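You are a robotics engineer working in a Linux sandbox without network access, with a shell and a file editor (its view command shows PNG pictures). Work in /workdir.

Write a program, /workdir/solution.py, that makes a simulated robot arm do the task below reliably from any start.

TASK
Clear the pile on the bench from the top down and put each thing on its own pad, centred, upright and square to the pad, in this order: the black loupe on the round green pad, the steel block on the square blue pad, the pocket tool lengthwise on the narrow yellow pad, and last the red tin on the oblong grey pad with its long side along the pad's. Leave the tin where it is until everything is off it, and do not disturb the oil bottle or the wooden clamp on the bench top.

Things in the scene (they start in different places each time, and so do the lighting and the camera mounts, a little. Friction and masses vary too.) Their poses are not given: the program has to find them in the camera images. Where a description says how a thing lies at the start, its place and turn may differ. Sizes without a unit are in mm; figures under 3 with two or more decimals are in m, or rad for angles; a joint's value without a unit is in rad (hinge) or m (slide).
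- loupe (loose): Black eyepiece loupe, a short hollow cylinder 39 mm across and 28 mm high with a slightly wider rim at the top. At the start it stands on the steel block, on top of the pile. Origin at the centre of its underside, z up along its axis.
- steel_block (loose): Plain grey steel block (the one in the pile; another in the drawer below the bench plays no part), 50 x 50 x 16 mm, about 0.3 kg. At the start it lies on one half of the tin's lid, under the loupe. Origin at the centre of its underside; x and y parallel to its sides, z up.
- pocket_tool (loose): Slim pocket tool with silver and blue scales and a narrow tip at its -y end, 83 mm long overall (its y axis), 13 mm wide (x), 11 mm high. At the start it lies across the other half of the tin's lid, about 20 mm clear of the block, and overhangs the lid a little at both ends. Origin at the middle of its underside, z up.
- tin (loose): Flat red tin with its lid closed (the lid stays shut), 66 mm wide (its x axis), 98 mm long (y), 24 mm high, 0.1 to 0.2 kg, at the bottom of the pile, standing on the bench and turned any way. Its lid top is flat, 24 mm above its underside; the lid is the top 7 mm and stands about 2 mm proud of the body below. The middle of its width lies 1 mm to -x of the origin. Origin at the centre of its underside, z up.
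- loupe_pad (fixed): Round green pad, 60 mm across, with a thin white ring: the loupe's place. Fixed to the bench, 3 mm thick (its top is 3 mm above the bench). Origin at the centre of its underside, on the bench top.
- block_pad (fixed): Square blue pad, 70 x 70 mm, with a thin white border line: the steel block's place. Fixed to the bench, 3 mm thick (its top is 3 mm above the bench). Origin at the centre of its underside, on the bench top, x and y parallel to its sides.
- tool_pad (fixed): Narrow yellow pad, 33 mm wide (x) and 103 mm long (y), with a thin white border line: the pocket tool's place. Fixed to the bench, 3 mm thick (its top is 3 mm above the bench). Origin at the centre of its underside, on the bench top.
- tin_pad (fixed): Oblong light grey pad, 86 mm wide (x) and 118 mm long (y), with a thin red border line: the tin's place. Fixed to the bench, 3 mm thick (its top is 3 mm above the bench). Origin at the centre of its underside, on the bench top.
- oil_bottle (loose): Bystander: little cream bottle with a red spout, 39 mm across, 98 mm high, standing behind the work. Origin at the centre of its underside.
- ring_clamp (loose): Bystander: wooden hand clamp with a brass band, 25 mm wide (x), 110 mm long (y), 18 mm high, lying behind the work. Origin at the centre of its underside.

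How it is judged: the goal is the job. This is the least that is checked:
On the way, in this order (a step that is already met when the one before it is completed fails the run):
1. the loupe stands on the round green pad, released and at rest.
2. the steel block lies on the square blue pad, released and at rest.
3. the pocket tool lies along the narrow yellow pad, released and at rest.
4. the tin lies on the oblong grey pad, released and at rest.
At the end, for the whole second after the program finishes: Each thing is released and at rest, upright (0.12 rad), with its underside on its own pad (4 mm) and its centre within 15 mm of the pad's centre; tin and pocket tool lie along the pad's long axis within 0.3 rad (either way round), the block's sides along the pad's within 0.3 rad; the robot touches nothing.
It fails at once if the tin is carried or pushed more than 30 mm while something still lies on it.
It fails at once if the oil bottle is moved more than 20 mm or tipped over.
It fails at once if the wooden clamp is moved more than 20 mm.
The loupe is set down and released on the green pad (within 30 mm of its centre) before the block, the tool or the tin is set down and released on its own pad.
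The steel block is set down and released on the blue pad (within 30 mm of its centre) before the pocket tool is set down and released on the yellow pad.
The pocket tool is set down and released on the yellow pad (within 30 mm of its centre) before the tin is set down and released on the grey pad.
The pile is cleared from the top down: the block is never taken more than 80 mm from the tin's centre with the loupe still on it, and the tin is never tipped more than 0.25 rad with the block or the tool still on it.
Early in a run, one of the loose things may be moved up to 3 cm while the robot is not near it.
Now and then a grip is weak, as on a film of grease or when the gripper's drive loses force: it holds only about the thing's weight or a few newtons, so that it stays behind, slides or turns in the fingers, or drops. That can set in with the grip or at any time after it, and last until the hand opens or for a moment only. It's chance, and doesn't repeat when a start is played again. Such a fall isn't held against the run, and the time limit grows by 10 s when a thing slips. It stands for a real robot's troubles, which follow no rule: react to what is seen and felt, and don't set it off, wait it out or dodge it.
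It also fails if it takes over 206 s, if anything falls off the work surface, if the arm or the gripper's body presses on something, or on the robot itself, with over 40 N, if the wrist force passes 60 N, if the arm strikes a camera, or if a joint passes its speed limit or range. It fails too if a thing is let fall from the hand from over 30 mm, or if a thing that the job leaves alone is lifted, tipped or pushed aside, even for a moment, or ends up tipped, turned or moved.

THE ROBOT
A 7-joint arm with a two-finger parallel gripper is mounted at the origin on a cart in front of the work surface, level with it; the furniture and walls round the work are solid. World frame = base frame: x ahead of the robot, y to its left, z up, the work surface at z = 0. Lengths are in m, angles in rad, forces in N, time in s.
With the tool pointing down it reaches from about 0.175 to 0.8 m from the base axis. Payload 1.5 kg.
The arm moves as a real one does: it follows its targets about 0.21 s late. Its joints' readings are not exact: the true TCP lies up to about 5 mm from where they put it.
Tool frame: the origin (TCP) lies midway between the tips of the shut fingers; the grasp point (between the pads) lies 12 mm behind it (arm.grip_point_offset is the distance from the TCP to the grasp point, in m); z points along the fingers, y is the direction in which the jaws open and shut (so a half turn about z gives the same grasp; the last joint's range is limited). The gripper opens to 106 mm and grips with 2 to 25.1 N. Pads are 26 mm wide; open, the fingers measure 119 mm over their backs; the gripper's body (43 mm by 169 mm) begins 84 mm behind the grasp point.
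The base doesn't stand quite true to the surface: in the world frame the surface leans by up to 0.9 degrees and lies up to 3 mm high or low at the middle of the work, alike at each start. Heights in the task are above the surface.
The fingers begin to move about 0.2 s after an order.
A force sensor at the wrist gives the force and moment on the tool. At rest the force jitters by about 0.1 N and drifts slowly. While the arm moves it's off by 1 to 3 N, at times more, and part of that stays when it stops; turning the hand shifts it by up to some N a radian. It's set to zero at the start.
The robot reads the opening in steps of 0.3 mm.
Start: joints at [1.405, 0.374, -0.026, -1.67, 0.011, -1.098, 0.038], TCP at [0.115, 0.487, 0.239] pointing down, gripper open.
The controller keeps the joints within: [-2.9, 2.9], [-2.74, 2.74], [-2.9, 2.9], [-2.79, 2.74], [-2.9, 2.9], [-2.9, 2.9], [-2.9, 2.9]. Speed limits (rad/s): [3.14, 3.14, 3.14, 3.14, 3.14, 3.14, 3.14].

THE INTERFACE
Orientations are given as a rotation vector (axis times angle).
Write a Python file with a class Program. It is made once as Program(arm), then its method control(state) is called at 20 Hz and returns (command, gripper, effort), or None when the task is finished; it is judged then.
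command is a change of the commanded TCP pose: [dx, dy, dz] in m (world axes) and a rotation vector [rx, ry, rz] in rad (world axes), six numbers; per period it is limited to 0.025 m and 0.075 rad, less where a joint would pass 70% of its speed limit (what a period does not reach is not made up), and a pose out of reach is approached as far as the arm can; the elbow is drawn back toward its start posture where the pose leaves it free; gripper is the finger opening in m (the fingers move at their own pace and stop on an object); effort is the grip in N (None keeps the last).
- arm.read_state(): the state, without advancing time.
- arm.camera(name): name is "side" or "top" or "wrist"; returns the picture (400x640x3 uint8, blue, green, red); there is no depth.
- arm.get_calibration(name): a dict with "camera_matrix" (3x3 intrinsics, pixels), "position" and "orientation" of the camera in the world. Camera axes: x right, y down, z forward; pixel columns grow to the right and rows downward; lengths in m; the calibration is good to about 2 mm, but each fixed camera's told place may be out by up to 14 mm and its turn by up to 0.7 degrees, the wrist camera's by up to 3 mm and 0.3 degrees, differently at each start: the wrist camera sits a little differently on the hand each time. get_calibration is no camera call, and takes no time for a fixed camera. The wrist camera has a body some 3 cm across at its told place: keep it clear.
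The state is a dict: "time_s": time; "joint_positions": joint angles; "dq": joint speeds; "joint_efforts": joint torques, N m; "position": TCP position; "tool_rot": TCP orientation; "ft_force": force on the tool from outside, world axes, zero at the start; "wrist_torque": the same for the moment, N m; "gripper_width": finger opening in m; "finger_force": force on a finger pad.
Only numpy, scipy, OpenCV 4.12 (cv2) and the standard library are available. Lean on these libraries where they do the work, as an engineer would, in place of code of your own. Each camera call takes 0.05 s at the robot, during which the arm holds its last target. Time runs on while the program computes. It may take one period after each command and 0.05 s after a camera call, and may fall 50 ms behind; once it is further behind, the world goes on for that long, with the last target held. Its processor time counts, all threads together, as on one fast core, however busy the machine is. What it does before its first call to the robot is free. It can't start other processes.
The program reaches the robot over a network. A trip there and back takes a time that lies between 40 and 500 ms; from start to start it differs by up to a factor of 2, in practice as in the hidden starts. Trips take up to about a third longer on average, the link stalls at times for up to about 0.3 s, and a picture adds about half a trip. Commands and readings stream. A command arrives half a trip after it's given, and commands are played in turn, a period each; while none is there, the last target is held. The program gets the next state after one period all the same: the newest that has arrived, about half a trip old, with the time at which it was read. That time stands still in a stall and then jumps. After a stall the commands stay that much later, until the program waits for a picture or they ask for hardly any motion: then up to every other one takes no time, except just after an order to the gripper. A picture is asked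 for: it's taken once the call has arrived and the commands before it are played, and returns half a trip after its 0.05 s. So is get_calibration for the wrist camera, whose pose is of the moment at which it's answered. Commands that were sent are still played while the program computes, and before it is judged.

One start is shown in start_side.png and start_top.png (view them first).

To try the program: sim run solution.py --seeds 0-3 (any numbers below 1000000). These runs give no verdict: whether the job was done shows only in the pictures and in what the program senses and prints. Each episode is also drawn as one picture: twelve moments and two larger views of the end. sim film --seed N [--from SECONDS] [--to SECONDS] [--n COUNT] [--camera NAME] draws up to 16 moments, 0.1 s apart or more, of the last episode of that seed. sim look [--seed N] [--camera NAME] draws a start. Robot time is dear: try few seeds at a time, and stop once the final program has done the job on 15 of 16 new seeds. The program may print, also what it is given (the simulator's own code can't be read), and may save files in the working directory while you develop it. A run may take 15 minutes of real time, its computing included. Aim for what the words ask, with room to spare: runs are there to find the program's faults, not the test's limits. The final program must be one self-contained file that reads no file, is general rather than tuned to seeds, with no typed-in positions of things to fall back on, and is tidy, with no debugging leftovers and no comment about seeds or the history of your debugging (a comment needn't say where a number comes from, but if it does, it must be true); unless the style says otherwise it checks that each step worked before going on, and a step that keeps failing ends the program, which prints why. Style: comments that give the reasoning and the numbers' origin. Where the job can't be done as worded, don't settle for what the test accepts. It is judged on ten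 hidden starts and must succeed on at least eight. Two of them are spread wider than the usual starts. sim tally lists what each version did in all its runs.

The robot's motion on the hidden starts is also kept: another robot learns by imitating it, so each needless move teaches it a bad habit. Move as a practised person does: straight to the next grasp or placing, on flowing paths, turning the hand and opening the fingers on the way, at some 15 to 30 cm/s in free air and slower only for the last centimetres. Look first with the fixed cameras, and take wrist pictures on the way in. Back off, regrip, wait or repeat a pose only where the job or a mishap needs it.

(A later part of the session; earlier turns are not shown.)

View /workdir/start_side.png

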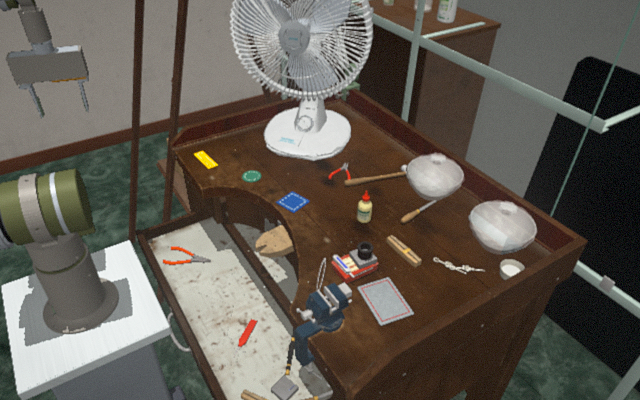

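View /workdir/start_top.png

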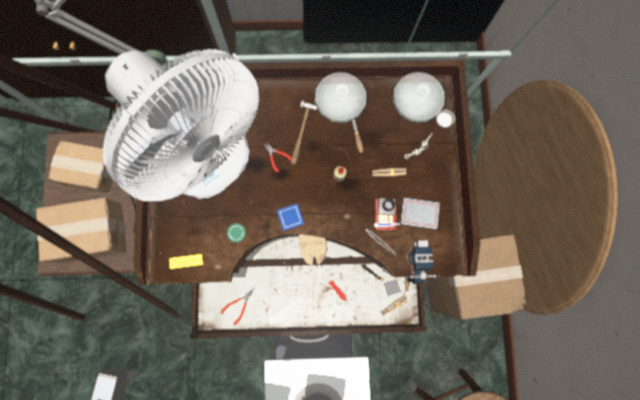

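```bash
cd /workdir; python3 - <<'E'
s=open('part_see.py').read()
s=s.replace('''from dataclasses import dataclass, field, replace
from functools import cached_property
''','''"""Clear the pile on the jeweller's bench: loupe, steel block, pocket tool, tin, each to its pad.

One picture from the top camera gives the layout to a centimetre or two. Each thing then takes
the same steps: look with the wrist camera on the way down, grip, carry low over the bench, look
at the pad and at the thing in the fingers, set it down by feel, and see that it lies right.
A step that fails sends the hand back to look for the thing, a few times at most.

Lengths are in m, angles in rad. A hand pose is [x, y, z, yaw, pitch, roll] of the TCP: yaw is
the heading of the tool's x axis (the camera's side), and with no pitch or roll it points down.
"""
from dataclasses import dataclass, replace
from functools import cached_property
from itertools import product
''')
s=s.replace('''    return (points @ normals.T - (polygon * normals).sum(1)).max(-1)''','''    x, y = points[..., 0], points[..., 1]
    return np.maximum.reduce([x * n[0] + y * n[1] - n @ p for n, p in zip(normals, polygon)])''')
s=s.replace('''        return np.concatenate([flat, points[..., 2:] + self.z], axis=-1)
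''','''        return np.concatenate([flat, points[..., 2:] + self.z], axis=-1)

    def carried(self, old, new):
        """Where this pose ends up when whatever it is fixed to goes from `old` to `new`."""
        turn = new.yaw - old.yaw
        return Pose(new.xy + rot2(turn) @ (self.xy - old.xy), self.z + new.z - old.z, self.yaw + turn)


def attitude(hand):
    """The rotation of a hand pose, or of each of an array of them."""
    return Rotation.from_euler("ZYX", hand[..., 3:] + [0, 0, np.pi])


def plan_view(hand):
    return Pose(hand[:2], hand[2], hand[3])


def above(hand, height):
    """The hand pose drawn back along the fingers until it is `height` higher."""
    lean = np.tan(hand[4])
    return hand + height * np.array([lean * np.cos(hand[3]), lean * np.sin(hand[3]), 1, 0, 0, 0])
''')
s=s.replace('''def circle(radius, y=0.0):
    a = np.linspace(0, 2 * np.pi, 36, endpoint=False)''','''def circle(radius, y=0.0, corners=36):
    a = np.linspace(0, 2 * np.pi, corners, endpoint=False)''')
s=s.replace('''BODY = rectangle(0.013, 0.060, 0.010)
''','''BODY = np.array([[-6, -16.5], [-2.5, -21], [2.5, -21], [6, -16.5],
                 [6, 37.5], [0, 41.5], [-6, 37.5]]) / 1000
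''').replace("(rectangle(0.012, 0.056, 0.010), 0.0105)]","(BODY, 0.0105)]")
s=s.replace('(h > 19) & (h < 36) & (s > 95) & (v > 90)','(h > 16) & (h < 36) & (s > 105) & (v > 100)')
s=s.replace('''    def fit(self, shape, guess):
        """Refine a pose, height too, on the picture's edges: (share of edge confirmed, pose)."""
''','''    def fit(self, shape, guess, free_height):
        """Refine a pose on the picture's edges: (share of the edges confirmed, pose).

        With `free_height` the height is taken from the apparent size, else it is kept.
        """
''')
s=s.replace('''        trials = np.stack(np.meshgrid(shifts, shifts, [-0.004, 0, 0.004], turns), -1).reshape(-1, 4)
''','''        lifts = [-0.004, 0, 0.004] if free_height else [0.0]
        trials = np.stack(np.meshgrid(shifts, shifts, lifts, turns), -1).reshape(-1, 4)
''')
s=s.replace('''        index = np.clip(np.round((trials @ slopes - offsets[0]) * 2).astype(int), 0, len(offsets) - 1)
        change = trials[strength[np.arange(len(points)), index].sum(1).argmax()]

''','''        shown_at = np.einsum("ij,jk", trials, slopes)[:, ::2]
        index = np.clip((2 * (shown_at - offsets[0]) + 0.5).astype(int), 0, len(offsets) - 1)
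        change = trials[strength[np.arange(0, len(points), 2), index].sum(1).argmax()]

        # The weak pull toward the guess only matters for what the edges leave open.
        slack = [0.02, 0.02, 0.005 if free_height else 1e-5, 0.3]
''')
s=s.replace('''            # The weak pull toward the guess only matters for what the edges leave open.
            change = least_squares(lambda d: np.r_[across(d, *found), d / [0.02, 0.02, 0.005, 0.3]],
                                   change, loss="cauchy", f_scale=0.7, x_scale=[1, 1, 3, 30],
                                   xtol=1e-3, ftol=1e-3, max_nfev=12).x
''','''            change = least_squares(lambda d: np.r_[across(d, *found), d / slack], change,
                                   loss="soft_l1", f_scale=0.5, x_scale="jac", ftol=1e-3,
                                   max_nfev=12).x
''')
s+='''
    def locate(self, shape, guess, reach, turn=np.pi, free_height=False):
        """The shape's pose near a guess, or None unless both colours and edges bear it out."""
        score, pose = self.match(shape, guess, reach, turn)
        if score < 0.12:
            return None
        share, pose = self.fit(shape, pose, free_height)
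        return pose if share > 0.45 else None
'''
open('part_see.py','w').write(s)
E
cat > part_do.py <<'E'


# ---------------------------------------------------------------------- jobs

@dataclass(frozen=True, eq=False)
class Job:
    thing: Shape
    pad: Shape
    width: float       # between the jaws, which close along the thing's x axis
    grip_y: float      # where along the thing to hold it: at its weight, so that it hangs level
    tip_height: float  # of the fingertips above its underside
    effort: float      # N: several times what its weight needs, yet it slides short of the wrist's limit
    step: float        # the turn from one equally good grip, or way of lying on the pad, to the next


JOBS = [Job(LOUPE, GREEN_PAD, 0.039, 0.0, 0.008, 12, np.pi / 8),
        Job(BLOCK, BLUE_PAD, 0.050, 0.0, 0.003, 22, np.pi / 2),
        Job(TOOL, YELLOW_PAD, 0.013, 0.008, 0.003, 15, np.pi),
        Job(TIN, GREY_PAD, 0.064, 0.0, 0.009, 20, np.pi)]

LOOK_HEIGHT = 0.070   # above a grip: the whole pile then shows between the open fingers
CARRY_HEIGHT = 0.040  # of a load's underside: over clamp and pliers, and not far to fall
HEADROOM = 0.018      # kept above anything passed over


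class Failure(Exception):
    """The job can't go on; the message says why."""


# --------------------------------------------------------------------- scene

# The fixed furniture, measured in pictures from all three cameras. The task's things are not
# here: they are found anew in every run.
BENCH_CENTRE, BENCH_REACH = np.array([0.66, 0.0]), (0.26, 0.48)
BENCH_FRONT = 0.40
CUT_OUT = np.array([0.135, 0.265])  # half axes of the half ellipse cut out of the front edge
FURNITURE = [  # (outline, height)
    (rectangle(0.095, 0.062) + [0.440, -0.330], 0.088),  # vise
    (rectangle(0.030, 0.038) + [0.491, -0.329], 0.082),  # its slide
    (rectangle(0.700, 0.030) + [0.750, 0.520], 0.060),   # side rails
    (rectangle(0.700, 0.030) + [0.750, -0.495], 0.060),
    (circle(0.155, corners=12) + [0.815, 0.355], 0.040),  # the fan's foot
]
FAN_CENTRE, FAN_AXIS = np.array([0.769, 0.322, 0.397]), np.array([-0.692, -0.715, 0.100])
FAN_SECTION = np.array([[-0.1, -0.05], [0.085, -0.05], [0.085, 0.06], [0.068, 0.17],
                        [0.035, 0.212], [-0.1, 0.212]])  # its cage, (along, away from) the axis

# The hand as balls (x, y, z, radius) in the tool frame.
PALM = np.array([[x, y, -0.096, 0] for x in (-0.0215, 0, 0.0215)
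                 for y in np.linspace(-0.0845, 0.0845, 11)])
UPPER_HAND = np.array([[0.082, 0.012, -0.153, 0.025],  # camera
                       [0, 0.07, -0.15, 0.03], [0, -0.07, -0.15, 0.03],
                       [0, 0, -0.20, 0.035], [0, 0, -0.26, 0.04],
                       [0, 0, -0.314, 0.055]])         # wrist joint


def finger_balls(opening):
    """The fingers are 6.5 mm thick and widen from about 14 mm at the tip to 26 mm."""
    return np.array([[side * x, jaw * (opening / 2 + 0.0033), z, 0.0033]
                     for side in (-1, 1) for jaw in (-1, 1)
                     for x, z in ((0.004, -0.003), (0.010, -0.03), (0.010, -0.06), (0.010, -0.085))])


def in_world(hands, balls):
    """Centres of the balls for each hand pose."""
    return np.einsum("nij,kj->nki", attitude(hands).as_matrix(), balls[:, :3]) + hands[:, None, :3]


def fan_clearance(hands):
    offset = in_world(hands, UPPER_HAND) - FAN_CENTRE
    ahead = (offset * FAN_AXIS).sum(-1)
    aside = np.linalg.norm(offset - ahead[..., None] * FAN_AXIS, axis=-1)
    return (outside_by(FAN_SECTION, np.stack([ahead, aside], -1)) - UPPER_HAND[:, 3]).min(1)


def over_the_edge(xy):
    """How far points are from lying 40 mm inside the bench's front edge (0 if they do)."""
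    inside = (np.linalg.norm((xy - [BENCH_FRONT, 0]) / (CUT_OUT + 0.04), axis=-1) - 1) * CUT_OUT.mean()
    return np.maximum(0, -np.minimum(inside, xy[..., 0] - BENCH_FRONT - 0.04))


class Scene:
    """What is known of where everything is."""

    def __init__(self, view):
        """Lay out the scene from the top camera's picture."""
        self.poses = {}
        for shape in (GREEN_PAD, BLUE_PAD, YELLOW_PAD, GREY_PAD, PILE, BOTTLE):
            score, self.poses[shape] = view.match(shape, Pose(BENCH_CENTRE, 0.0), BENCH_REACH, cell=0.003)
            if score < 0.15 and shape is not BOTTLE:
                raise Failure(f"the top camera doesn't show the {shape.name}")
        pile = self.poses.pop(PILE)
        # First guesses, from how the pile is stacked; each is measured before it is gripped.
        self.poses[TIN] = pile
        self.poses[BLOCK] = Pose(pile.world([0, LOUPE_IN_PILE]), TIN.height, pile.yaw)
        self.poses[LOUPE] = Pose(pile.world([0, LOUPE_IN_PILE]), TIN.height + BLOCK.height)
        self.poses[TOOL] = Pose(pile.world([0, -0.033]), TIN.height, pile.yaw - np.pi / 2)
        self.on_tin = {LOUPE, BLOCK, TOOL}
        self.from_top = {shape: self.poses[shape] for shape in [job.pad for job in JOBS] + [BOTTLE]}
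        self.measured = set()

    def measure_pad(self, view, pad):
        """Measure a pad with the wrist camera; the top camera's error there corrects the rest."""
        reach = 0.012 if pad in self.measured else 0.035
        pose = view.locate(pad, self.poses[pad], reach, 0.13, free_height=True)
        if pose is None:
            return False
        self.poses[pad] = pose
        self.measured.add(pad)
        pads = [shape for shape in self.measured if shape is not BOTTLE]
        errors = [np.r_[self.poses[p].xy - self.from_top[p].xy, self.poses[p].z] for p in pads]
        for shape, seen in self.from_top.items():
            if shape not in self.measured:
                nearness = [1 / np.sum((self.from_top[p].xy - seen.xy) ** 2) for p in pads]
                error = np.average(errors, axis=0, weights=nearness)
                self.poses[shape] = Pose(seen.xy + error[:2], error[2], seen.yaw)
        return True

    def measure_surroundings(self, view):
        """Take from a wrist picture what else is in full view: new pads, and the bottle."""
        def shows(shape):
            corners = np.c_[rectangle(1.4 * shape.radius, 1.4 * shape.radius), np.full(4, shape.height)]
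            return view.sees(view.project(self.poses[shape].world(corners))).all()

        for job in JOBS:
            if job.pad not in self.measured and shows(job.pad):
                self.measure_pad(view, job.pad)
        if shows(BOTTLE):
            score, pose = view.match(BOTTLE, self.poses[BOTTLE], 0.045)
            if score > 0.3:
                self.poses[BOTTLE] = pose
                self.measured.add(BOTTLE)

    def measure_tin(self, view):
        """Measure the tin, and move what lies on it along: its lid gives their best height."""
        old = self.poses[TIN]
        new = view.locate(TIN, old, 0.05, 0.39, free_height=True)
        if new is not None:
            self.poses[TIN] = new
            for thing in self.on_tin:
                self.poses[thing] = self.poses[thing].carried(old, new)
        return new is not None

    def bench_height(self, xy):
        pads = [self.poses[job.pad] for job in JOBS]
        return np.average([p.z for p in pads], weights=[1 / (np.sum((p.xy - xy) ** 2) + 1e-4) for p in pads])

    def support_height(self, thing, xy):
        """The height at which the thing would rest if its centre were at xy."""
        tops = [pose.z + shape.height for shape, pose in self.poses.items()
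                if shape not in (thing, BOTTLE) and outside_by(pose.world(shape.outline), xy) < 0]
        return max(tops + [self.bench_height(xy)])

    def obstacles(self, but=None):
        """(outline, height) of all that stands on the bench."""
        bottle = self.poses[BOTTLE]
        things = [(job.thing, self.poses[job.thing]) for job in JOBS if job.thing is not but]
        return FURNITURE + [(bottle.world(circle(0.023, corners=8)), bottle.z + 0.075),
                            (bottle.world(circle(0.016, corners=8)), bottle.z + 0.098)] + [
            (pose.world(shape.outline if shape.symmetry else circle(0.021, corners=8)), pose.z + shape.height)
            for shape, pose in things]

    def clearance(self, hands, balls, obstacles):
        """The least gap between the balls and the obstacles, for each hand pose."""
        centres = in_world(hands, balls)
        gaps = np.full(len(hands), np.inf)
        for outline, height in obstacles:
            if outside_by(outline, hands).min() < 0.2:
                gap = np.maximum(outside_by(outline, centres), centres[..., 2] - height) - balls[:, 3]
                gaps = np.minimum(gaps, gap.min(1))
        return gaps


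# ------------------------------------------------------------------ planning

WRIST_TURN = 2.55  # the last joint is about (bearing from the base - yaw); this leaves it 0.35 spare
PITCHES = (0.0, 0.12, -0.12, 0.24, -0.24, 0.36, -0.36)


def turn_options(yaw, step, xy):
    """All of yaw + k * step that the last joint allows at xy."""
    bearing = np.arctan2(xy[1], xy[0])
    first = np.ceil((bearing - WRIST_TURN - yaw) / step)
    return np.arange(yaw + first * step, bearing + WRIST_TURN, step)


def holding(job, pose, yaw, pitch):
    """The hand pose that holds the thing where it lies at `pose`."""
    # With the hand pitched, the pads' middle (12 mm up the fingers) stays over the grip point.
    xy = pose.world([0, job.grip_y]) - 0.012 * np.sin(pitch) * np.array([np.cos(yaw), np.sin(yaw)])
    return np.array([*xy, pose.z + job.tip_height, yaw, pitch, 0])


def beside(scene, job, z):
    """The obstacles that reach above z: what the thing itself stands on is not in the way."""
    return [o for o in scene.obstacles(but=job.thing) if o[1] > z + 0.004]


def crowding(scene, job, hands, opening, height):
    """A cost for each hand pose that comes too near something, there or `height` above it."""
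    raised = np.array([above(hand, height) for hand in hands])
    balls = np.vstack([finger_balls(opening), PALM, UPPER_HAND[:1]])
    gap = scene.clearance(hands, balls, beside(scene, job, hands[0, 2] - job.tip_height))
    fan_gap = np.minimum(fan_clearance(hands), fan_clearance(raised))
    return 500 * np.maximum(0, 0.008 - gap) + 300 * np.maximum(0, 0.025 - fan_gap)


def plan_transfer(scene, job, yaw_now):
    """Hand poses (grip, release) with the least turning and enough room at both ends.

    Where fan or bottle leave no room for an upright hand, it leans about the jaws' axis; it
    leans alike at both ends, so that the thing stays level.
    """
    pose, pad = scene.poses[job.thing], scene.poses[job.pad]
    grip_yaws = turn_options(pose.yaw + np.pi / 2 if job.thing.symmetry else yaw_now, job.step, pose.xy)
    release_yaws = turn_options(pad.yaw + np.pi / 2 if job.thing.symmetry else yaw_now, job.step, pad.xy)
    best_cost, best = np.inf, None
    for pitch in PITCHES:
        if 8 * abs(pitch) > best_cost:
            break
        grips = np.array([holding(job, pose, yaw, pitch) for yaw in grip_yaws])
        releases = np.array([holding(job, Pose(pad.xy, pad.z + PAD_HEIGHT, yaw - np.pi / 2), yaw, pitch)
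                             for yaw in release_yaws])
        # Turning before the grip counts double, so that a second look seldom changes the choice.
        at_grip = crowding(scene, job, grips, job.width + 0.016, LOOK_HEIGHT) + abs(grip_yaws - yaw_now)
        at_release = crowding(scene, job, releases, job.width + 0.010, CARRY_HEIGHT)
        at_release += 0.15 * (release_yaws - np.arctan2(pad.xy[1], pad.xy[0])) ** 2
        cost = at_grip[:, None] + at_release + 0.5 * abs(grip_yaws[:, None] - release_yaws) + 8 * abs(pitch)
        i, k = np.unravel_index(cost.argmin(), cost.shape)
        if cost[i, k] < best_cost:
            best_cost, best = cost[i, k], (grips[i], releases[k])
    return best


def widest_opening(scene, job, hand, most):
    """The opening, up to `most` clear on each side of the thing, that keeps the fingers off others."""
    obstacles = beside(scene, job, hand[2] - job.tip_height)
    for margin in np.linspace(most, 0.55 * most, 4):
        opening = job.width + 2 * margin
        if scene.clearance(hand[None], finger_balls(opening), obstacles)[0] > 0.003:
            break
    return opening


def sidestep(scene, job, hand):
    """The least shift of a release that keeps fingers and load 5 mm off what stands by the pad."""
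    shifts = np.vstack([[0, 0]] + [circle(r, corners=8) for r in (0.003, 0.006, 0.009)])
    outline = along(job.thing.outline - [0, job.grip_y], 0.01)[0]
    load = np.c_[outline[:, ::-1], np.zeros((len(outline), 2))]
    balls = np.vstack([finger_balls(job.width + 0.007), load])
    gaps = scene.clearance(hand + np.pad(shifts, ((0, 0), (0, 4))), balls,
                           beside(scene, job, hand[2] - job.tip_height))
    return shifts[np.argmax(np.minimum(gaps, 0.005) - 0.3 * np.linalg.norm(shifts, axis=1))]


def plan_route(scene, start, goal, radius, job=None):
    """Hand poses from over `start` to `goal` (or over it, if tall things stand near).

    `radius` is that of what hangs lowest: the open fingers, or the job's thing if one is given.
    Of a fan of gentle curves it takes the shortest that stays low and clear of the fan's cage,
    and that keeps a load over the bench rather than over the open drawer.
    """
    s = np.linspace(0, 1, 25)
    chord = goal[:2] - start[:2]
    bows = np.array(list(product(np.linspace(-0.5, 0.5, 9), repeat=2)))
    swing = 3 * s * (1 - s) * (bows[:, :1] * (1 - s) + bows[:, 1:] * s)
    routes = np.tile(start + s[:, None] * (goal - start), (len(bows), 1, 1))
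    routes[..., :2] += swing[..., None] * [-chord[1], chord[0]]

    hang = job.tip_height if job else 0.0
    floor = np.full(swing.shape, CARRY_HEIGHT + hang)
    for outline, height in scene.obstacles(but=job.thing if job else None):
        near = outside_by(outline, routes) < radius + 0.010
        floor[near] = np.maximum(floor[near], height + HEADROOM + hang)
    floor[:, 0] = np.maximum(floor[:, 0], start[2] + (HEADROOM if job else 0))
    floor[:, -1] = np.maximum(floor[:, -1], goal[2])
    routes[..., 2] = np.maximum(routes[..., 2], floor)

    fan_gap = fan_clearance(routes[:, ::2].reshape(-1, 6)).reshape(len(bows), -1)
    cost = np.linalg.norm(np.diff(routes[..., :2], axis=1), axis=2).sum(1) + 3 * floor.max(1)
    cost += 30 * np.maximum(0, 0.025 - fan_gap).max(1)
    cost += 10 * np.maximum(0, np.linalg.norm(routes[..., :2], axis=2) - 0.74).max(1)
    if job:
        cost += 15 * np.linalg.norm(chord) * over_the_edge(routes[..., :2]).mean(1)
    route, floor = routes[cost.argmin()], floor[cost.argmin()]

    # One arch over all that is on the way, in place of a bump over each.
    hull = cv2.convexHull(np.c_[np.r_[s, 0, 1], np.r_[floor, -1, -1]].astype(np.float32))[:, 0]
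    arch = np.array(sorted(point.tolist() for point in hull if point[1] > -1))
    route[:, 2] = np.interp(s, *arch.T)
    return route


# ----------------------------------------------------------------------- arm

PERIOD = 0.05
FREE_SPEED, CARRY_SPEED, VERTICAL_SPEED, LANDING_SPEED = 0.28, 0.25, 0.15, 0.04
FEELING_SPEED = 0.010  # contact is felt some 0.6 s late, and each mm pressed costs about 4 N
TURN_SPEED = 1.2       # rad/s; with the base's own turn this stays within what a period allows
SMOOTHING = np.hanning(11)[1:-1] / np.hanning(11).sum()  # 0.45 s: rounds corners, starts and stops


class Hand:
    """Motion, gripper and wrist camera. Methods that take time yield one command a period."""

    def __init__(self, arm):
        self.arm = arm
        camera = arm.get_calibration("wrist")
        self.state = arm.read_state()
        tool = Rotation.from_rotvec(self.state["tool_rot"])
        # The camera's place on the hand is asked for once, at rest, which saves a trip per picture.
        self.matrix = camera["camera_matrix"]
        self.camera_offset = tool.inv().apply(camera["position"] - self.state["position"])
        self.camera_turn = tool.inv() * Rotation.from_rotvec(camera["orientation"])
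        self.target = self.pose_near(np.arctan2(self.state["position"][1], self.state["position"][0]))
        self.opening, self.effort = self.state["gripper_width"], JOBS[0].effort

    def pose_near(self, yaw):
        """The measured hand pose, with its yaw counted within a half turn of the given one."""
        angles = Rotation.from_rotvec(self.state["tool_rot"]).as_euler("ZYX")
        return np.r_[self.state["position"], yaw + wrap(angles[0] - yaw), angles[1], wrap(angles[2] - np.pi)]

    @property
    def pose(self):
        return self.pose_near(self.target[3])

    @property
    def upward_force(self):
        return self.state["ft_force"][2]

    def step_to(self, hand):
        turn = attitude(hand) * attitude(self.target).inv()
        command = np.r_[hand[:3] - self.target[:3], turn.as_rotvec()]
        self.target = hand
        return command

    def wait(self, seconds, until=lambda: False):
        """Hold still; returns whether the condition came true in time."""
        for _ in range(round(seconds / PERIOD)):
            if until():
                return True
            yield np.zeros(6)
        return until()

    def move(self, legs, stop=lambda: False):
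        """Flow through (pose, speed) legs; returns False if `stop` made it brake on the way."""
        poses = np.array([self.target] + [pose for pose, _ in legs])
        change = np.diff(poses, axis=0)
        durations = np.maximum(np.linalg.norm(change[:, :3], axis=1) / [speed for _, speed in legs],
                               np.linalg.norm(change[:, 3:], axis=1) / TURN_SPEED)
        times = np.r_[0, np.cumsum(durations + 1e-6)]
        ticks = np.arange(PERIOD, times[-1] + PERIOD, PERIOD)
        ahead = list(np.array([np.interp(ticks, times, column) for column in poses.T]).T)
        window = [self.target] * len(SMOOTHING)
        stopped, resting = False, 1
        while resting < len(SMOOTHING):
            stopped = stopped or stop()
            going = ahead and not stopped
            resting = 1 if going else resting + 1
            window = window[1:] + [ahead.pop(0) if going else window[-1]]
            yield self.step_to(SMOOTHING @ np.array(window))
        return not stopped

    def look(self):
        """A wrist picture, once the arm (0.21 s behind its commands) has come to rest."""
        yield from self.wait(0.25)
        return self.picture()

    def picture(self):
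        image = self.arm.camera("wrist")
        self.state = self.arm.read_state()
        tool = Rotation.from_rotvec(self.state["tool_rot"])
        view = View(image, self.matrix, self.state["position"] + tool.apply(self.camera_offset),
                    (tool * self.camera_turn).as_matrix())
        half = self.state["gripper_width"] / 2
        for jaw in (-1, 1):  # each finger, 2 mm larger all round for the camera's mounting error
            corners = [[side * x, jaw * y, z] for side in (-1, 1) for y in (half - 0.002, half + 0.009)
                       for x, z in ((0.009, 0.002), (0.015, -0.03), (0.016, -0.09))]
            view.hide(self.state["position"] + tool.apply(corners))
        return view

    def resync(self):
        """At rest in free air, the arm is where its commands have added up to."""
        self.target = self.pose


# ---------------------------------------------------------------------- task

ATTEMPTS = 5


class Program:
    def __init__(self, arm):
        self.arm = arm
        self.hand = self.scene = None
        self.steps = self.clear_pile()

    def control(self, state):
        if self.hand:
            self.hand.state = state
        try:
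            return next(self.steps), self.hand.opening, self.hand.effort
        except StopIteration:
            print("Done: all four things were seen lying on their pads.")
        except Failure as failure:
            print(f"Stopped: {failure}.")
        return None

    def clear_pile(self):
        top = self.arm.get_calibration("top")
        self.scene = Scene(View(self.arm.camera("top"), top["camera_matrix"], top["position"],
                                Rotation.from_rotvec(top["orientation"]).as_matrix()))
        self.hand = Hand(self.arm)
        for job in JOBS:
            yield from self.transfer(job)
        yield from self.hand.move([(above(self.hand.target, LOOK_HEIGHT), VERTICAL_SPEED)])

    def transfer(self, job):
        for _ in range(ATTEMPTS):
            yield from self.find(job)
            if self.lies_on_pad(job):
                return
            trouble = yield from self.pick_and_place(job)
            if not trouble:
                return
            print(f"The {job.thing.name} {trouble}; looking for it again.")
        raise Failure(f"the {job.thing.name} is not on the {job.pad.name} after {ATTEMPTS} tries")

    def lies_on_pad(self, job, tolerance=0.008):
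        """Within about half of the task's 15 mm and 0.3 rad."""
        pose, pad = self.scene.poses[job.thing], self.scene.poses[job.pad]
        askew = abs(wrap(pose.yaw - pad.yaw, job.step)) if job.thing.symmetry else 0
        return np.linalg.norm(pose.xy - pad.xy) < tolerance and askew < 0.12

    def travel(self, goal, opening):
        """Take the empty hand to `goal`; the fingers change their opening once they are clear."""
        hand = self.hand
        route = plan_route(self.scene, hand.target, goal, max(opening, hand.opening) / 2 + 0.007)
        clear_height = route[0, 2] - 0.008
        for command in hand.move([(route[0], VERTICAL_SPEED)] + [(p, FREE_SPEED) for p in route[1:]]):
            if hand.target[2] > clear_height:
                hand.opening = opening
            yield command

    def find(self, job):
        """Go to where the thing is thought to be and measure it, from higher up if need be."""
        hand, scene, thing = self.hand, self.scene, job.thing
        for height in (LOOK_HEIGHT, 2 * LOOK_HEIGHT):
            grip, _ = plan_transfer(scene, job, hand.target[3])
            yield from self.travel(above(grip, height), job.width + 0.022)
            view = yield from hand.look()
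            hand.resync()
            scene.measure_surroundings(view)
            if self.measure(view, thing, height):
                return
        raise Failure(f"the {thing.name} can't be found")

    def measure(self, view, thing, reach):
        """Find the thing where it is expected, or else at rest on anything within `reach`."""
        scene = self.scene
        tin_seen = (thing is TIN or thing in scene.on_tin) and scene.measure_tin(view)
        if thing is TIN and tin_seen:
            return True
        guess = scene.poses[thing]
        pose = view.locate(thing, guess, 0.012, 0.26) if thing in scene.on_tin else None
        if pose is None:
            levels = [scene.bench_height(guess.xy) + PAD_HEIGHT / 2]
            levels += [scene.poses[other].z + other.height for other in (TIN, BLOCK) if other is not thing]
            for z in levels:
                seen = view.locate(thing, replace(guess, z=z), 1.5 * reach)
                if seen and abs(scene.support_height(thing, seen.xy) - z) < 0.005:
                    _, pose = view.fit(thing, replace(seen, z=scene.support_height(thing, seen.xy)), False)
                    break
        if pose:
            scene.poses[thing] = pose
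        return pose is not None

    def pick_and_place(self, job):
        """One try at the transfer; returns what went wrong, if anything did."""
        hand, scene, thing = self.hand, self.scene, job.thing
        grip, release = plan_transfer(scene, job, hand.target[3])
        if not (yield from self.grip(job, grip)):
            return "was not gripped firmly"
        scene.on_tin.discard(thing)
        gripped_at, width = plan_view(hand.pose), hand.state["gripper_width"]
        lying = scene.poses[thing]

        def in_hand():
            return lying.carried(gripped_at, plan_view(hand.pose))

        def lost():
            """The fingers close on nothing; until then, keep track of where it would land."""
            if hand.state["gripper_width"] < width - 0.005:
                return True
            scene.poses[thing] = replace(in_hand(), z=scene.support_height(thing, in_hand().xy))
            return False

        radius = max(thing.radius + job.grip_y, job.width / 2 + 0.007)
        route = plan_route(scene, hand.target, above(release, CARRY_HEIGHT), radius, job)
        legs = [(route[0], VERTICAL_SPEED)] + [(pose, CARRY_SPEED) for pose in route[1:]]
        if not (yield from hand.move(legs, stop=lost)):
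            return "slipped from the fingers"

        view = yield from hand.look()
        hand.resync()
        if lost():
            return "slipped from the fingers"
        expected = in_hand()
        held = view.locate(thing, expected, 0.008, 0.0)
        steady = held is not None and abs((held.xy - expected.xy) @ rot2(hand.target[3])[:, 0]) < 0.003
        held = replace(held, yaw=expected.yaw) if steady else expected
        view.hide(np.vstack([held.world(np.c_[1.08 * thing.outline, np.full(len(thing.outline), z)])
                             for z in (0, thing.height)]))
        scene.measure_surroundings(view)
        if not scene.measure_pad(view, job.pad) and job.pad not in scene.measured:
            raise Failure(f"the {job.pad.name} can't be found")

        pad = scene.poses[job.pad]
        turn = wrap(pad.yaw - held.yaw, job.step) if thing.symmetry else 0.0
        aim = Pose(pad.xy, pad.z + PAD_HEIGHT, held.yaw + turn)
        there = plan_view(hand.target).carried(held, aim)
        release = np.array([*there.xy, there.z, there.yaw, grip[4], 0])
        shift = sidestep(scene, job, release)
        release[:2] += shift
        if not (yield from self.lower(job, release, steady, lost)):
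            return "slipped from the fingers"

        hand.opening = widest_opening(scene, job, release, 0.006)
        yield from hand.wait(0.35)  # the fingers start 0.2 s after the order
        scene.poses[thing] = replace(aim, xy=aim.xy + shift)
        pose = hand.picture().locate(thing, scene.poses[thing], 0.016, 0.26)
        if pose is None:
            return "is not seen on its pad"
        scene.poses[thing] = pose
        if not self.lies_on_pad(job, max(0.008, np.linalg.norm(shift) + 0.003)):
            return "lies badly on its pad"
        return None

    def grip(self, job, grip):
        """Go down round the thing and close; returns whether width and force are as they should be."""
        hand = self.hand
        hand.opening, hand.effort = widest_opening(self.scene, job, grip, 0.010), job.effort
        # Any correction is finished before the fingertips come level with the thing's top.
        lined_up = above(grip, job.thing.height - job.tip_height + 0.015)
        yield from hand.move([(lined_up, VERTICAL_SPEED), (above(grip, 0.008), VERTICAL_SPEED),
                              (grip, LANDING_SPEED)])
        opening, hand.opening = hand.opening, 0.0
        firm = yield from hand.wait(1.6, lambda: hand.state["finger_force"] > 0.6 * job.effort
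                                    and abs(hand.state["gripper_width"] - job.width) < 0.004)
        if not firm:
            hand.opening = opening
            yield from hand.wait(0.4)
        return firm

    def lower(self, job, release, steady, lost):
        """Lower the thing until the pad bears it; returns False if it is lost on the way."""
        hand = self.hand
        free_force = hand.upward_force

        def touching(force=3.0):
            return hand.upward_force - free_force > force

        if steady:
            legs = [(above(release, 0.022), VERTICAL_SPEED), (above(release, 0.007), VERTICAL_SPEED),
                    (above(release, -0.001), LANDING_SPEED)]
            yield from hand.move(legs, stop=lost)
            yield from hand.wait(1.2, lambda: lost() or touching() or hand.pose[2] < hand.target[2] + 0.0004)
        else:
            # It has slid or turned in the fingers, and may hang lower by as much as its radius.
            print(f"The {job.thing.name} has moved in the fingers; setting it down by feel.")
            height = min(hand.target[2] - release[2], job.thing.radius)
            yield from hand.move([(above(release, height), VERTICAL_SPEED)], stop=lost)
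        if not (lost() or steady and touching()):
            yield from hand.move([(above(release, -0.007), FEELING_SPEED)],
                                 stop=lambda: lost() or touching(3.0 if steady else 6.0))
        return not lost()
E
cat > dbg.py <<'E'


import pickle, time, os
_P=Program
LOG=dict(states=[],views=[],ev=[])
def _wrap(cls,name,show):
    f=getattr(cls,name)
    def g(self,*a,**k):
        t=time.process_time(); r=f(self,*a,**k); show(self,a,r,time.process_time()-t); return r
    setattr(cls,name,g)
def ev(*a): LOG['ev'].append(' '.join(str(x) for x in (f"{LOG['states'][-1]['time_s'] if LOG['states'] else 0:.2f}",)+a))
fp=lambda p:f"({p.xy[0]:.4f},{p.xy[1]:.4f},{p.z:.4f},{p.yaw:.3f})"
_wrap(View,'match',lambda s,a,r,t:ev('  match',a[0].name,f'{r[0]:.2f}',fp(a[1]),'->',fp(r[1]),f'{t*1e3:.0f}ms'))
def _fit(s,a,r,t):
    ev('  fit',a[0].name,f'{r[0]:.2f}',fp(r[1]),f'{t*1e3:.0f}ms')
    for v in LOG['views']:
        if v['im'] is s.image: v['fits'].append((a[0].name,r[0],s.visible_edges(a[0],r[1])[1],(r[1].xy,r[1].z,r[1].yaw)))
_wrap(View,'fit',_fit)
def _pic(s,a,r,t):
    ev('PICTURE',len(LOG['views']),s.state['time_s'],'target-pose',np.round(s.target-s.pose,4),'w',round(s.state['gripper_width'],4),'F',np.round(s.state['ft_force'],1),'ff',round(s.state['finger_force'],1))
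    LOG['views'].append(dict(im=r.image,K=r.matrix,p=r.position,R=r.rotation,hidden=r.hidden,fits=[],state=s.state))
_wrap(Hand,'picture',_pic)
def _wf(name,show):
    f=globals()[name]
    def g(*a,**k):
        t=time.process_time(); r=f(*a,**k); ev(name,show(a,r),f'{(time.process_time()-t)*1e3:.0f}ms'); return r
    globals()[name]=g
_wf('plan_transfer',lambda a,r:f'{a[1].thing.name} {np.round(r[0],3)} {np.round(r[1],3)} fan {np.round(fan_clearance(np.array(r)),3)}')
_wf('plan_route',lambda a,r:f'zmax {r[:,2].max():.3f} mid {np.round(r[12,:3],3)} end {np.round(r[-1,:3],3)} fan {fan_clearance(r).min():.3f}')
_wf('sidestep',lambda a,r:f'{r}')
_wf('widest_opening',lambda a,r:f'{r:.3f}')
class Program(_P):
    def control(s,st):
        LOG['states'].append(dict(st,target=None if not s.hand else s.hand.target.copy(),open=s.hand and s.hand.opening))
        try: r=_P.control(s,st)
        except Exception:
            import traceback; traceback.print_exc(); print(traceback.format_exc()); r=None
        if r is None or len(LOG['states'])%100==0:
            if not hasattr(s,'key'): s.key=f'/workdir/d/run_{time.time():.3f}_{os.getpid()}.pkl'
            if r is None: print(s.key)
            if r is None or SAVE_OFTEN: pickle.dump(LOG,open(s.key,'wb'))
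        return r
SAVE_OFTEN=True
E
cat > build.sh <<'E'
cat part_see.py part_do.py > solution.py; cat solution.py dbg.py $1 > dev.py
E
cat > show.py <<'E'
import pickle,sys,cv2,numpy as np,glob
f=sys.argv[1] if len(sys.argv)>1 else sorted(glob.glob('d/run_*'))[-1]
if not f.endswith('pkl'): f=glob.glob(f'd/run_*{f}*')[0]
L=pickle.load(open(f,'rb'))
if len(sys.argv)<3: print('\n'.join(L['ev']))
t=[]
for i,v in enumerate(L['views']):
    o=v['im'].copy()
    c,_=cv2.findContours(v['hidden'],0,1); cv2.drawContours(o,c,-1,(0,200,0),1)
    for n,s,px,_ in v['fits']:
        for u in px: cv2.circle(o,(int(u[0]+.5),int(u[1]+.5)),1,(255,0,255) if s>.45 else (0,0,255),-1)
    cv2.putText(o,str(i),(85,30),0,1,(255,255,255),2); t.append(o[:360,80:560])
while len(t)%4: t.append(0*t[0])
cv2.imwrite('m0.png',np.vstack([np.hstack(t[i:i+4]) for i in range(0,len(t),4)]))
E
sh build.sh; sim run dev.py --seeds 0; python3 show.py
```

View /workdir/m0.png

```text
seed 0: ran (61.22 s, 0.35 s of it while the program computed)
  peaks (forces smoothed over 0.04 s; joint_speed as a share of its limit): {'wrist_N': 19.61, 'joint_speed': 0.4}
  printed:
    The steel block has moved in the fingers; setting it down by feel.
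    The pocket tool has moved in the fingers; setting it down by feel.
    The pocket tool lies badly on its pad; looking for it again.
    Done: all four things were seen lying on their pads.
    /workdir/d/run_1799220820.324_3185.pkl
seed 0 drawn, picture: /workdir/pics/film_3_0.png
1 run
0.00   match green pad 0.81 (0.6600,0.0000,0.0000,0.000) -> (0.4860,-0.4170,0.0000,0.000) 145ms
0.00   match blue pad 0.89 (0.6600,0.0000,0.0000,0.000) -> (0.7110,-0.0210,0.0000,0.112) 92ms
0.00   match yellow pad 0.50 (0.6600,0.0000,0.0000,0.000) -> (0.6630,0.1050,0.0000,-0.242) 72ms
0.00   match grey pad 0.86 (0.6600,0.0000,0.0000,0.000) -> (0.5850,-0.3150,0.0000,-0.362) 68ms
0.00   match pile 0.46 (0.6600,0.0000,0.0000,0.000) -> (0.5550,0.2370,0.0000,-3.142) 276ms
0.00   match oil bottle 0.43 (0.6600,0.0000,0.0000,0.000) -> (0.8070,-0.0810,0.0000,0.000) 28ms
0.00 plan_transfer loupe [0.555 0.214 0.048 1.338 0.    0.   ] [ 0.486 -0.417  0.011  0.946  0.     0.   ] fan [0.065 0.568] 12ms
0.00 plan_route zmax 0.233 mid [0.334 0.349 0.175] end [0.555 0.214 0.118] fan 0.044 12ms
3.23 PICTURE 0 3.7917 target-pose [-0.001  -0.0043 -0.0061 -0.0009  0.0143  0.001 ] w 0.061 F [-0.1 -0.1 -0.1] ff 0.0
3.23   match tin 0.37 (0.5550,0.2370,0.0000,-3.142) -> (0.5470,0.2430,0.0000,-3.012) 52ms
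3.23   fit tin 0.71 (0.5470,0.2420,0.0000,-3.051) 56ms
3.23   match loupe 0.85 (0.5491,0.2191,0.0400,0.090) -> (0.5471,0.2171,0.0400,0.090) 8ms
3.23   fit loupe 0.76 (0.5451,0.2148,0.0400,0.090) 12ms
3.23 plan_transfer loupe [0.545 0.215 0.048 1.339 0.    0.   ] [ 0.486 -0.417  0.011  0.947  0.     0.   ] fan [0.072 0.568] 4ms
3.23 widest_opening 0.059 0ms
5.67 plan_route zmax 0.066 mid [ 0.634 -0.112  0.059] end [ 0.486 -0.417  0.051] fan 0.064 8ms
9.31 PICTURE 1 9.9 target-pose [-0.0014  0.0003  0.0002  0.0006  0.0003  0.0003] w 0.0376 F [-0.   0.  -0.6] ff 12.0
9.31   match loupe 0.57 (0.4867,-0.4162,0.0426,-0.302) -> (0.4907,-0.4142,0.0426,-0.302) 16ms
9.31   fit loupe 0.71 (0.4875,-0.4172,0.0426,-0.302) 32ms
9.31   match green pad 0.45 (0.4860,-0.4170,0.0000,0.000) -> (0.4860,-0.4170,0.0000,0.000) 8ms
9.31   fit green pad 0.96 (0.4863,-0.4157,-0.0006,0.012) 28ms
9.31 sidestep [0. 0.] 8ms
11.05 widest_opening 0.051 4ms
11.39 PICTURE 2 11.8667 target-pose [ 0.0007  0.0005  0.0005  0.0009 -0.0002 -0.0002] w 0.0509 F [-0.  -0.2 -0.2] ff 0.0
11.39   match loupe 0.62 (0.4863,-0.4157,0.0024,-0.302) -> (0.4903,-0.4157,0.0024,-0.302) 28ms
11.39   fit loupe 0.48 (0.4858,-0.4178,0.0024,-0.301) 32ms
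11.39 plan_transfer steel block [0.549 0.219 0.027 0.09  0.    0.   ] [ 0.711 -0.02   0.005  0.112  0.     0.   ] fan [0.079 0.159] 12ms
11.39 plan_route zmax 0.106 mid [ 0.518 -0.098  0.103] end [0.549 0.219 0.097] fan 0.062 16ms
15.22 PICTURE 3 15.7583 target-pose [ 0.0006  0.0007 -0.0007  0.      0.0002 -0.0003] w 0.0719 F [ 0.9 -0.5 -0. ] ff 0.0
15.22   match tin 0.25 (0.5470,0.2420,0.0000,-3.051) -> (0.5470,0.2440,0.0000,-3.051) 80ms
15.22   fit tin 0.80 (0.5454,0.2444,-0.0002,-3.056) 112ms
15.22   match steel block 0.83 (0.5474,0.2214,0.0238,-3.056) -> (0.5494,0.2214,0.0238,-3.056) 20ms
15.22   fit steel block 0.76 (0.5469,0.2213,0.0238,-3.084) 16ms
15.22 plan_transfer steel block [0.547 0.221 0.027 0.058 0.    0.   ] [ 0.711 -0.02   0.005  0.112  0.     0.   ] fan [0.081 0.159] 4ms
15.22 widest_opening 0.070 4ms
17.51 plan_route zmax 0.045 mid [0.629 0.101 0.045] end [ 0.711 -0.02   0.045] fan 0.072 17ms
19.48 PICTURE 4 20.0083 target-pose [ 0.0004 -0.001   0.0006 -0.0001 -0.0009  0.0003] w 0.0497 F [ 0.4 -0.4 -3.3] ff 22.0
19.48   match steel block 0.71 (0.7107,-0.0182,0.0423,-3.030) -> (0.7127,-0.0202,0.0423,-3.030) 8ms
19.48   fit steel block 0.34 (0.7106,-0.0195,0.0423,-3.035) 20ms
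19.48   match blue pad 0.30 (0.7113,-0.0197,-0.0006,0.112) -> (0.7073,-0.0177,-0.0006,0.242) 20ms
19.48   fit blue pad 1.00 (0.7058,-0.0166,-0.0015,0.160) 32ms
19.48 sidestep [0. 0.] 4ms
25.09 widest_opening 0.062 0ms
25.46 PICTURE 5 26.1 target-pose [-0.0053  0.0044 -0.0049  0.0021  0.0118  0.0069] w 0.0619 F [ 1.6 -2.6  9.3] ff 4.5
25.46   match steel block 0.79 (0.7058,-0.0166,0.0015,-2.982) -> (0.7118,-0.0166,0.0015,-2.982) 40ms
25.46   fit steel block 0.68 (0.7079,-0.0190,0.0015,-2.978) 40ms
25.46 plan_transfer pocket tool [0.535 0.277 0.027 0.086 0.    0.   ] [0.66  0.117 0.005 1.329 0.    0.   ] fan [0.06 0.07] 16ms
25.46 plan_route zmax 0.097 mid [0.62  0.13  0.068] end [0.535 0.277 0.097] fan 0.034 20ms
28.32 PICTURE 6 29.0 target-pose [-0.0009  0.0022  0.0001  0.0033  0.0004  0.0003] w 0.0349 F [ 0.7 -0.5  0.2] ff 0.0
28.32   match tin 0.65 (0.5454,0.2444,-0.0002,-3.056) -> (0.5454,0.2444,-0.0002,-3.056) 60ms
28.32   fit tin 0.92 (0.5443,0.2437,-0.0005,-3.051) 60ms
28.32   match pocket tool 0.32 (0.5413,0.2766,0.0235,-4.622) -> (0.5533,0.2806,0.0235,-4.492) 40ms
28.32   fit pocket tool 0.54 (0.5493,0.2794,0.0235,-4.580) 16ms
28.32 plan_transfer pocket tool [0.541 0.278 0.026 0.132 0.    0.   ] [0.66  0.117 0.005 1.329 0.    0.   ] fan [0.052 0.07 ] 8ms
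28.32 widest_opening 0.033 0ms
30.85 plan_route zmax 0.045 mid [0.601 0.198 0.045] end [0.66  0.117 0.045] fan 0.030 11ms
32.60 PICTURE 7 33.275 target-pose [ 0.0009 -0.0012  0.     -0.0011 -0.0004 -0.0005] w 0.0127 F [ 0.6  0.4 -0.4] ff 15.0
32.60   match pocket tool 0.30 (0.6624,0.1259,0.0413,-3.385) -> (0.6644,0.1339,0.0413,-3.385) 24ms
32.60   fit pocket tool 0.70 (0.6645,0.1392,0.0413,-3.379) 36ms
32.60   match yellow pad 0.34 (0.6581,0.1092,-0.0014,-0.242) -> (0.6561,0.1112,-0.0014,-0.242) 32ms
32.60   fit yellow pad 0.96 (0.6551,0.1059,-0.0015,-0.222) 40ms
32.60 sidestep [0. 0.] 8ms
38.92 widest_opening 0.025 4ms
39.27 PICTURE 8 39.8583 target-pose [-0.0093  0.0016 -0.0045 -0.0019  0.0041  0.0214] w 0.0249 F [ 6.  -1.   6.7] ff 3.3
39.27   match pocket tool 0.40 (0.6551,0.1059,0.0015,-3.363) -> (0.6591,0.1139,0.0015,-3.363) 44ms
39.27   fit pocket tool 0.53 (0.6596,0.1137,0.0015,-3.345) 16ms
39.27 plan_transfer pocket tool [0.658 0.106 0.005 1.367 0.    0.   ] [0.657 0.114 0.005 1.349 0.    0.   ] fan [0.079 0.074] 4ms
39.27 plan_route zmax 0.075 mid [0.655 0.102 0.057] end [0.658 0.106 0.075] fan 0.048 8ms
40.98 PICTURE 9 41.5083 target-pose [-0.0001 -0.0002  0.0005 -0.0015  0.0005 -0.0005] w 0.0349 F [-0.1  0.1 -0.2] ff 0.0
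40.98   match pocket tool 0.42 (0.6596,0.1137,0.0000,-3.345) -> (0.6556,0.0977,0.0000,-6.487) 143ms
40.98   fit pocket tool 0.62 (0.6560,0.0995,0.0000,-6.500) 20ms
40.98   fit pocket tool 0.71 (0.6556,0.0970,0.0015,-6.500) 20ms
40.98 plan_transfer pocket tool [0.657 0.105 0.005 1.354 0.    0.   ] [0.657 0.114 0.005 1.349 0.    0.   ] fan [0.08  0.074] 12ms
40.98 widest_opening 0.033 4ms
43.33 plan_route zmax 0.045 mid [0.657 0.109 0.044] end [0.657 0.114 0.045] fan 0.053 16ms
44.29 PICTURE 10 44.775 target-pose [-0.0001  0.0004 -0.0001  0.0001 -0.0003  0.0002] w 0.0127 F [-0.2  0.1 -0.8] ff 15.0
44.29   match pocket tool 0.36 (0.6547,0.1058,0.0407,-6.505) -> (0.6567,0.1058,0.0407,-6.505) 24ms
44.29   fit pocket tool 0.74 (0.6552,0.1048,0.0407,-6.504) 24ms
44.29   match yellow pad 0.40 (0.6551,0.1059,-0.0015,-0.222) -> (0.6551,0.1059,-0.0015,-0.222) 24ms
44.29   fit yellow pad 0.99 (0.6543,0.1061,-0.0009,-0.230) 28ms
44.29 sidestep [0. 0.] 4ms
47.95 widest_opening 0.025 0ms
48.30 PICTURE 11 48.7917 target-pose [-0.0036 -0.0003 -0.003  -0.0001  0.0024  0.0093] w 0.0249 F [ 1.1  0.8 11. ] ff 6.4
48.30   match pocket tool 0.46 (0.6543,0.1061,0.0021,-6.513) -> (0.6563,0.1061,0.0021,-6.513) 71ms
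48.30   fit pocket tool 0.62 (0.6562,0.1055,0.0021,-6.515) 24ms
48.30 plan_transfer tin [0.544 0.244 0.008 1.662 0.    0.   ] [ 0.584 -0.313  0.011  1.208  0.     0.   ] fan [0.075 0.442] 28ms
48.30 plan_route zmax 0.078 mid [0.6   0.179 0.059] end [0.544 0.244 0.078] fan 0.047 20ms
50.36 PICTURE 12 51.0 target-pose [-0.0005  0.0004 -0.0003  0.0009 -0.0001  0.0004] w 0.0861 F [-0.1  0.1 -0. ] ff 0.0
50.36   match tin 0.80 (0.5443,0.2437,-0.0005,-3.051) -> (0.5443,0.2437,-0.0005,-3.051) 68ms
50.36   fit tin 0.82 (0.5443,0.2432,0.0000,-3.049) 80ms
50.36 plan_transfer tin [0.544 0.243 0.009 1.663 0.    0.   ] [ 0.584 -0.313  0.011  1.208  0.     0.   ] fan [0.076 0.442] 8ms
50.36 widest_opening 0.084 0ms
52.81 plan_route zmax 0.051 mid [ 0.59  -0.033  0.05 ] end [ 0.584 -0.313  0.051] fan 0.058 11ms
56.01 PICTURE 13 56.525 target-pose [ 0.     -0.0016 -0.0003 -0.0024  0.0006  0.0001] w 0.0639 F [ 0.2 -0.1 -1.3] ff 20.0
56.01   match tin 0.53 (0.5838,-0.3123,0.0422,-3.503) -> (0.5838,-0.3123,0.0422,-3.503) 16ms
56.01   fit tin 0.90 (0.5828,-0.3134,0.0422,-3.499) 31ms
56.01   match grey pad 0.23 (0.5837,-0.3133,-0.0008,-0.362) -> (0.5857,-0.3113,-0.0008,-0.362) 36ms
56.01   fit grey pad 1.00 (0.5844,-0.3109,-0.0006,-0.341) 36ms
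56.01 sidestep [0. 0.] 4ms
57.79 widest_opening 0.076 0ms
58.14 PICTURE 14 58.7 target-pose [ 0.0003  0.0011  0.0006  0.0016 -0.0004  0.0001] w 0.0761 F [-0.   0.3  0.2] ff 0.0
58.14   match tin 0.57 (0.5844,-0.3109,0.0024,-3.482) -> (0.5864,-0.3109,0.0024,-3.482) 48ms
58.14   fit tin 0.90 (0.5849,-0.3130,0.0024,-3.481) 28ms
```

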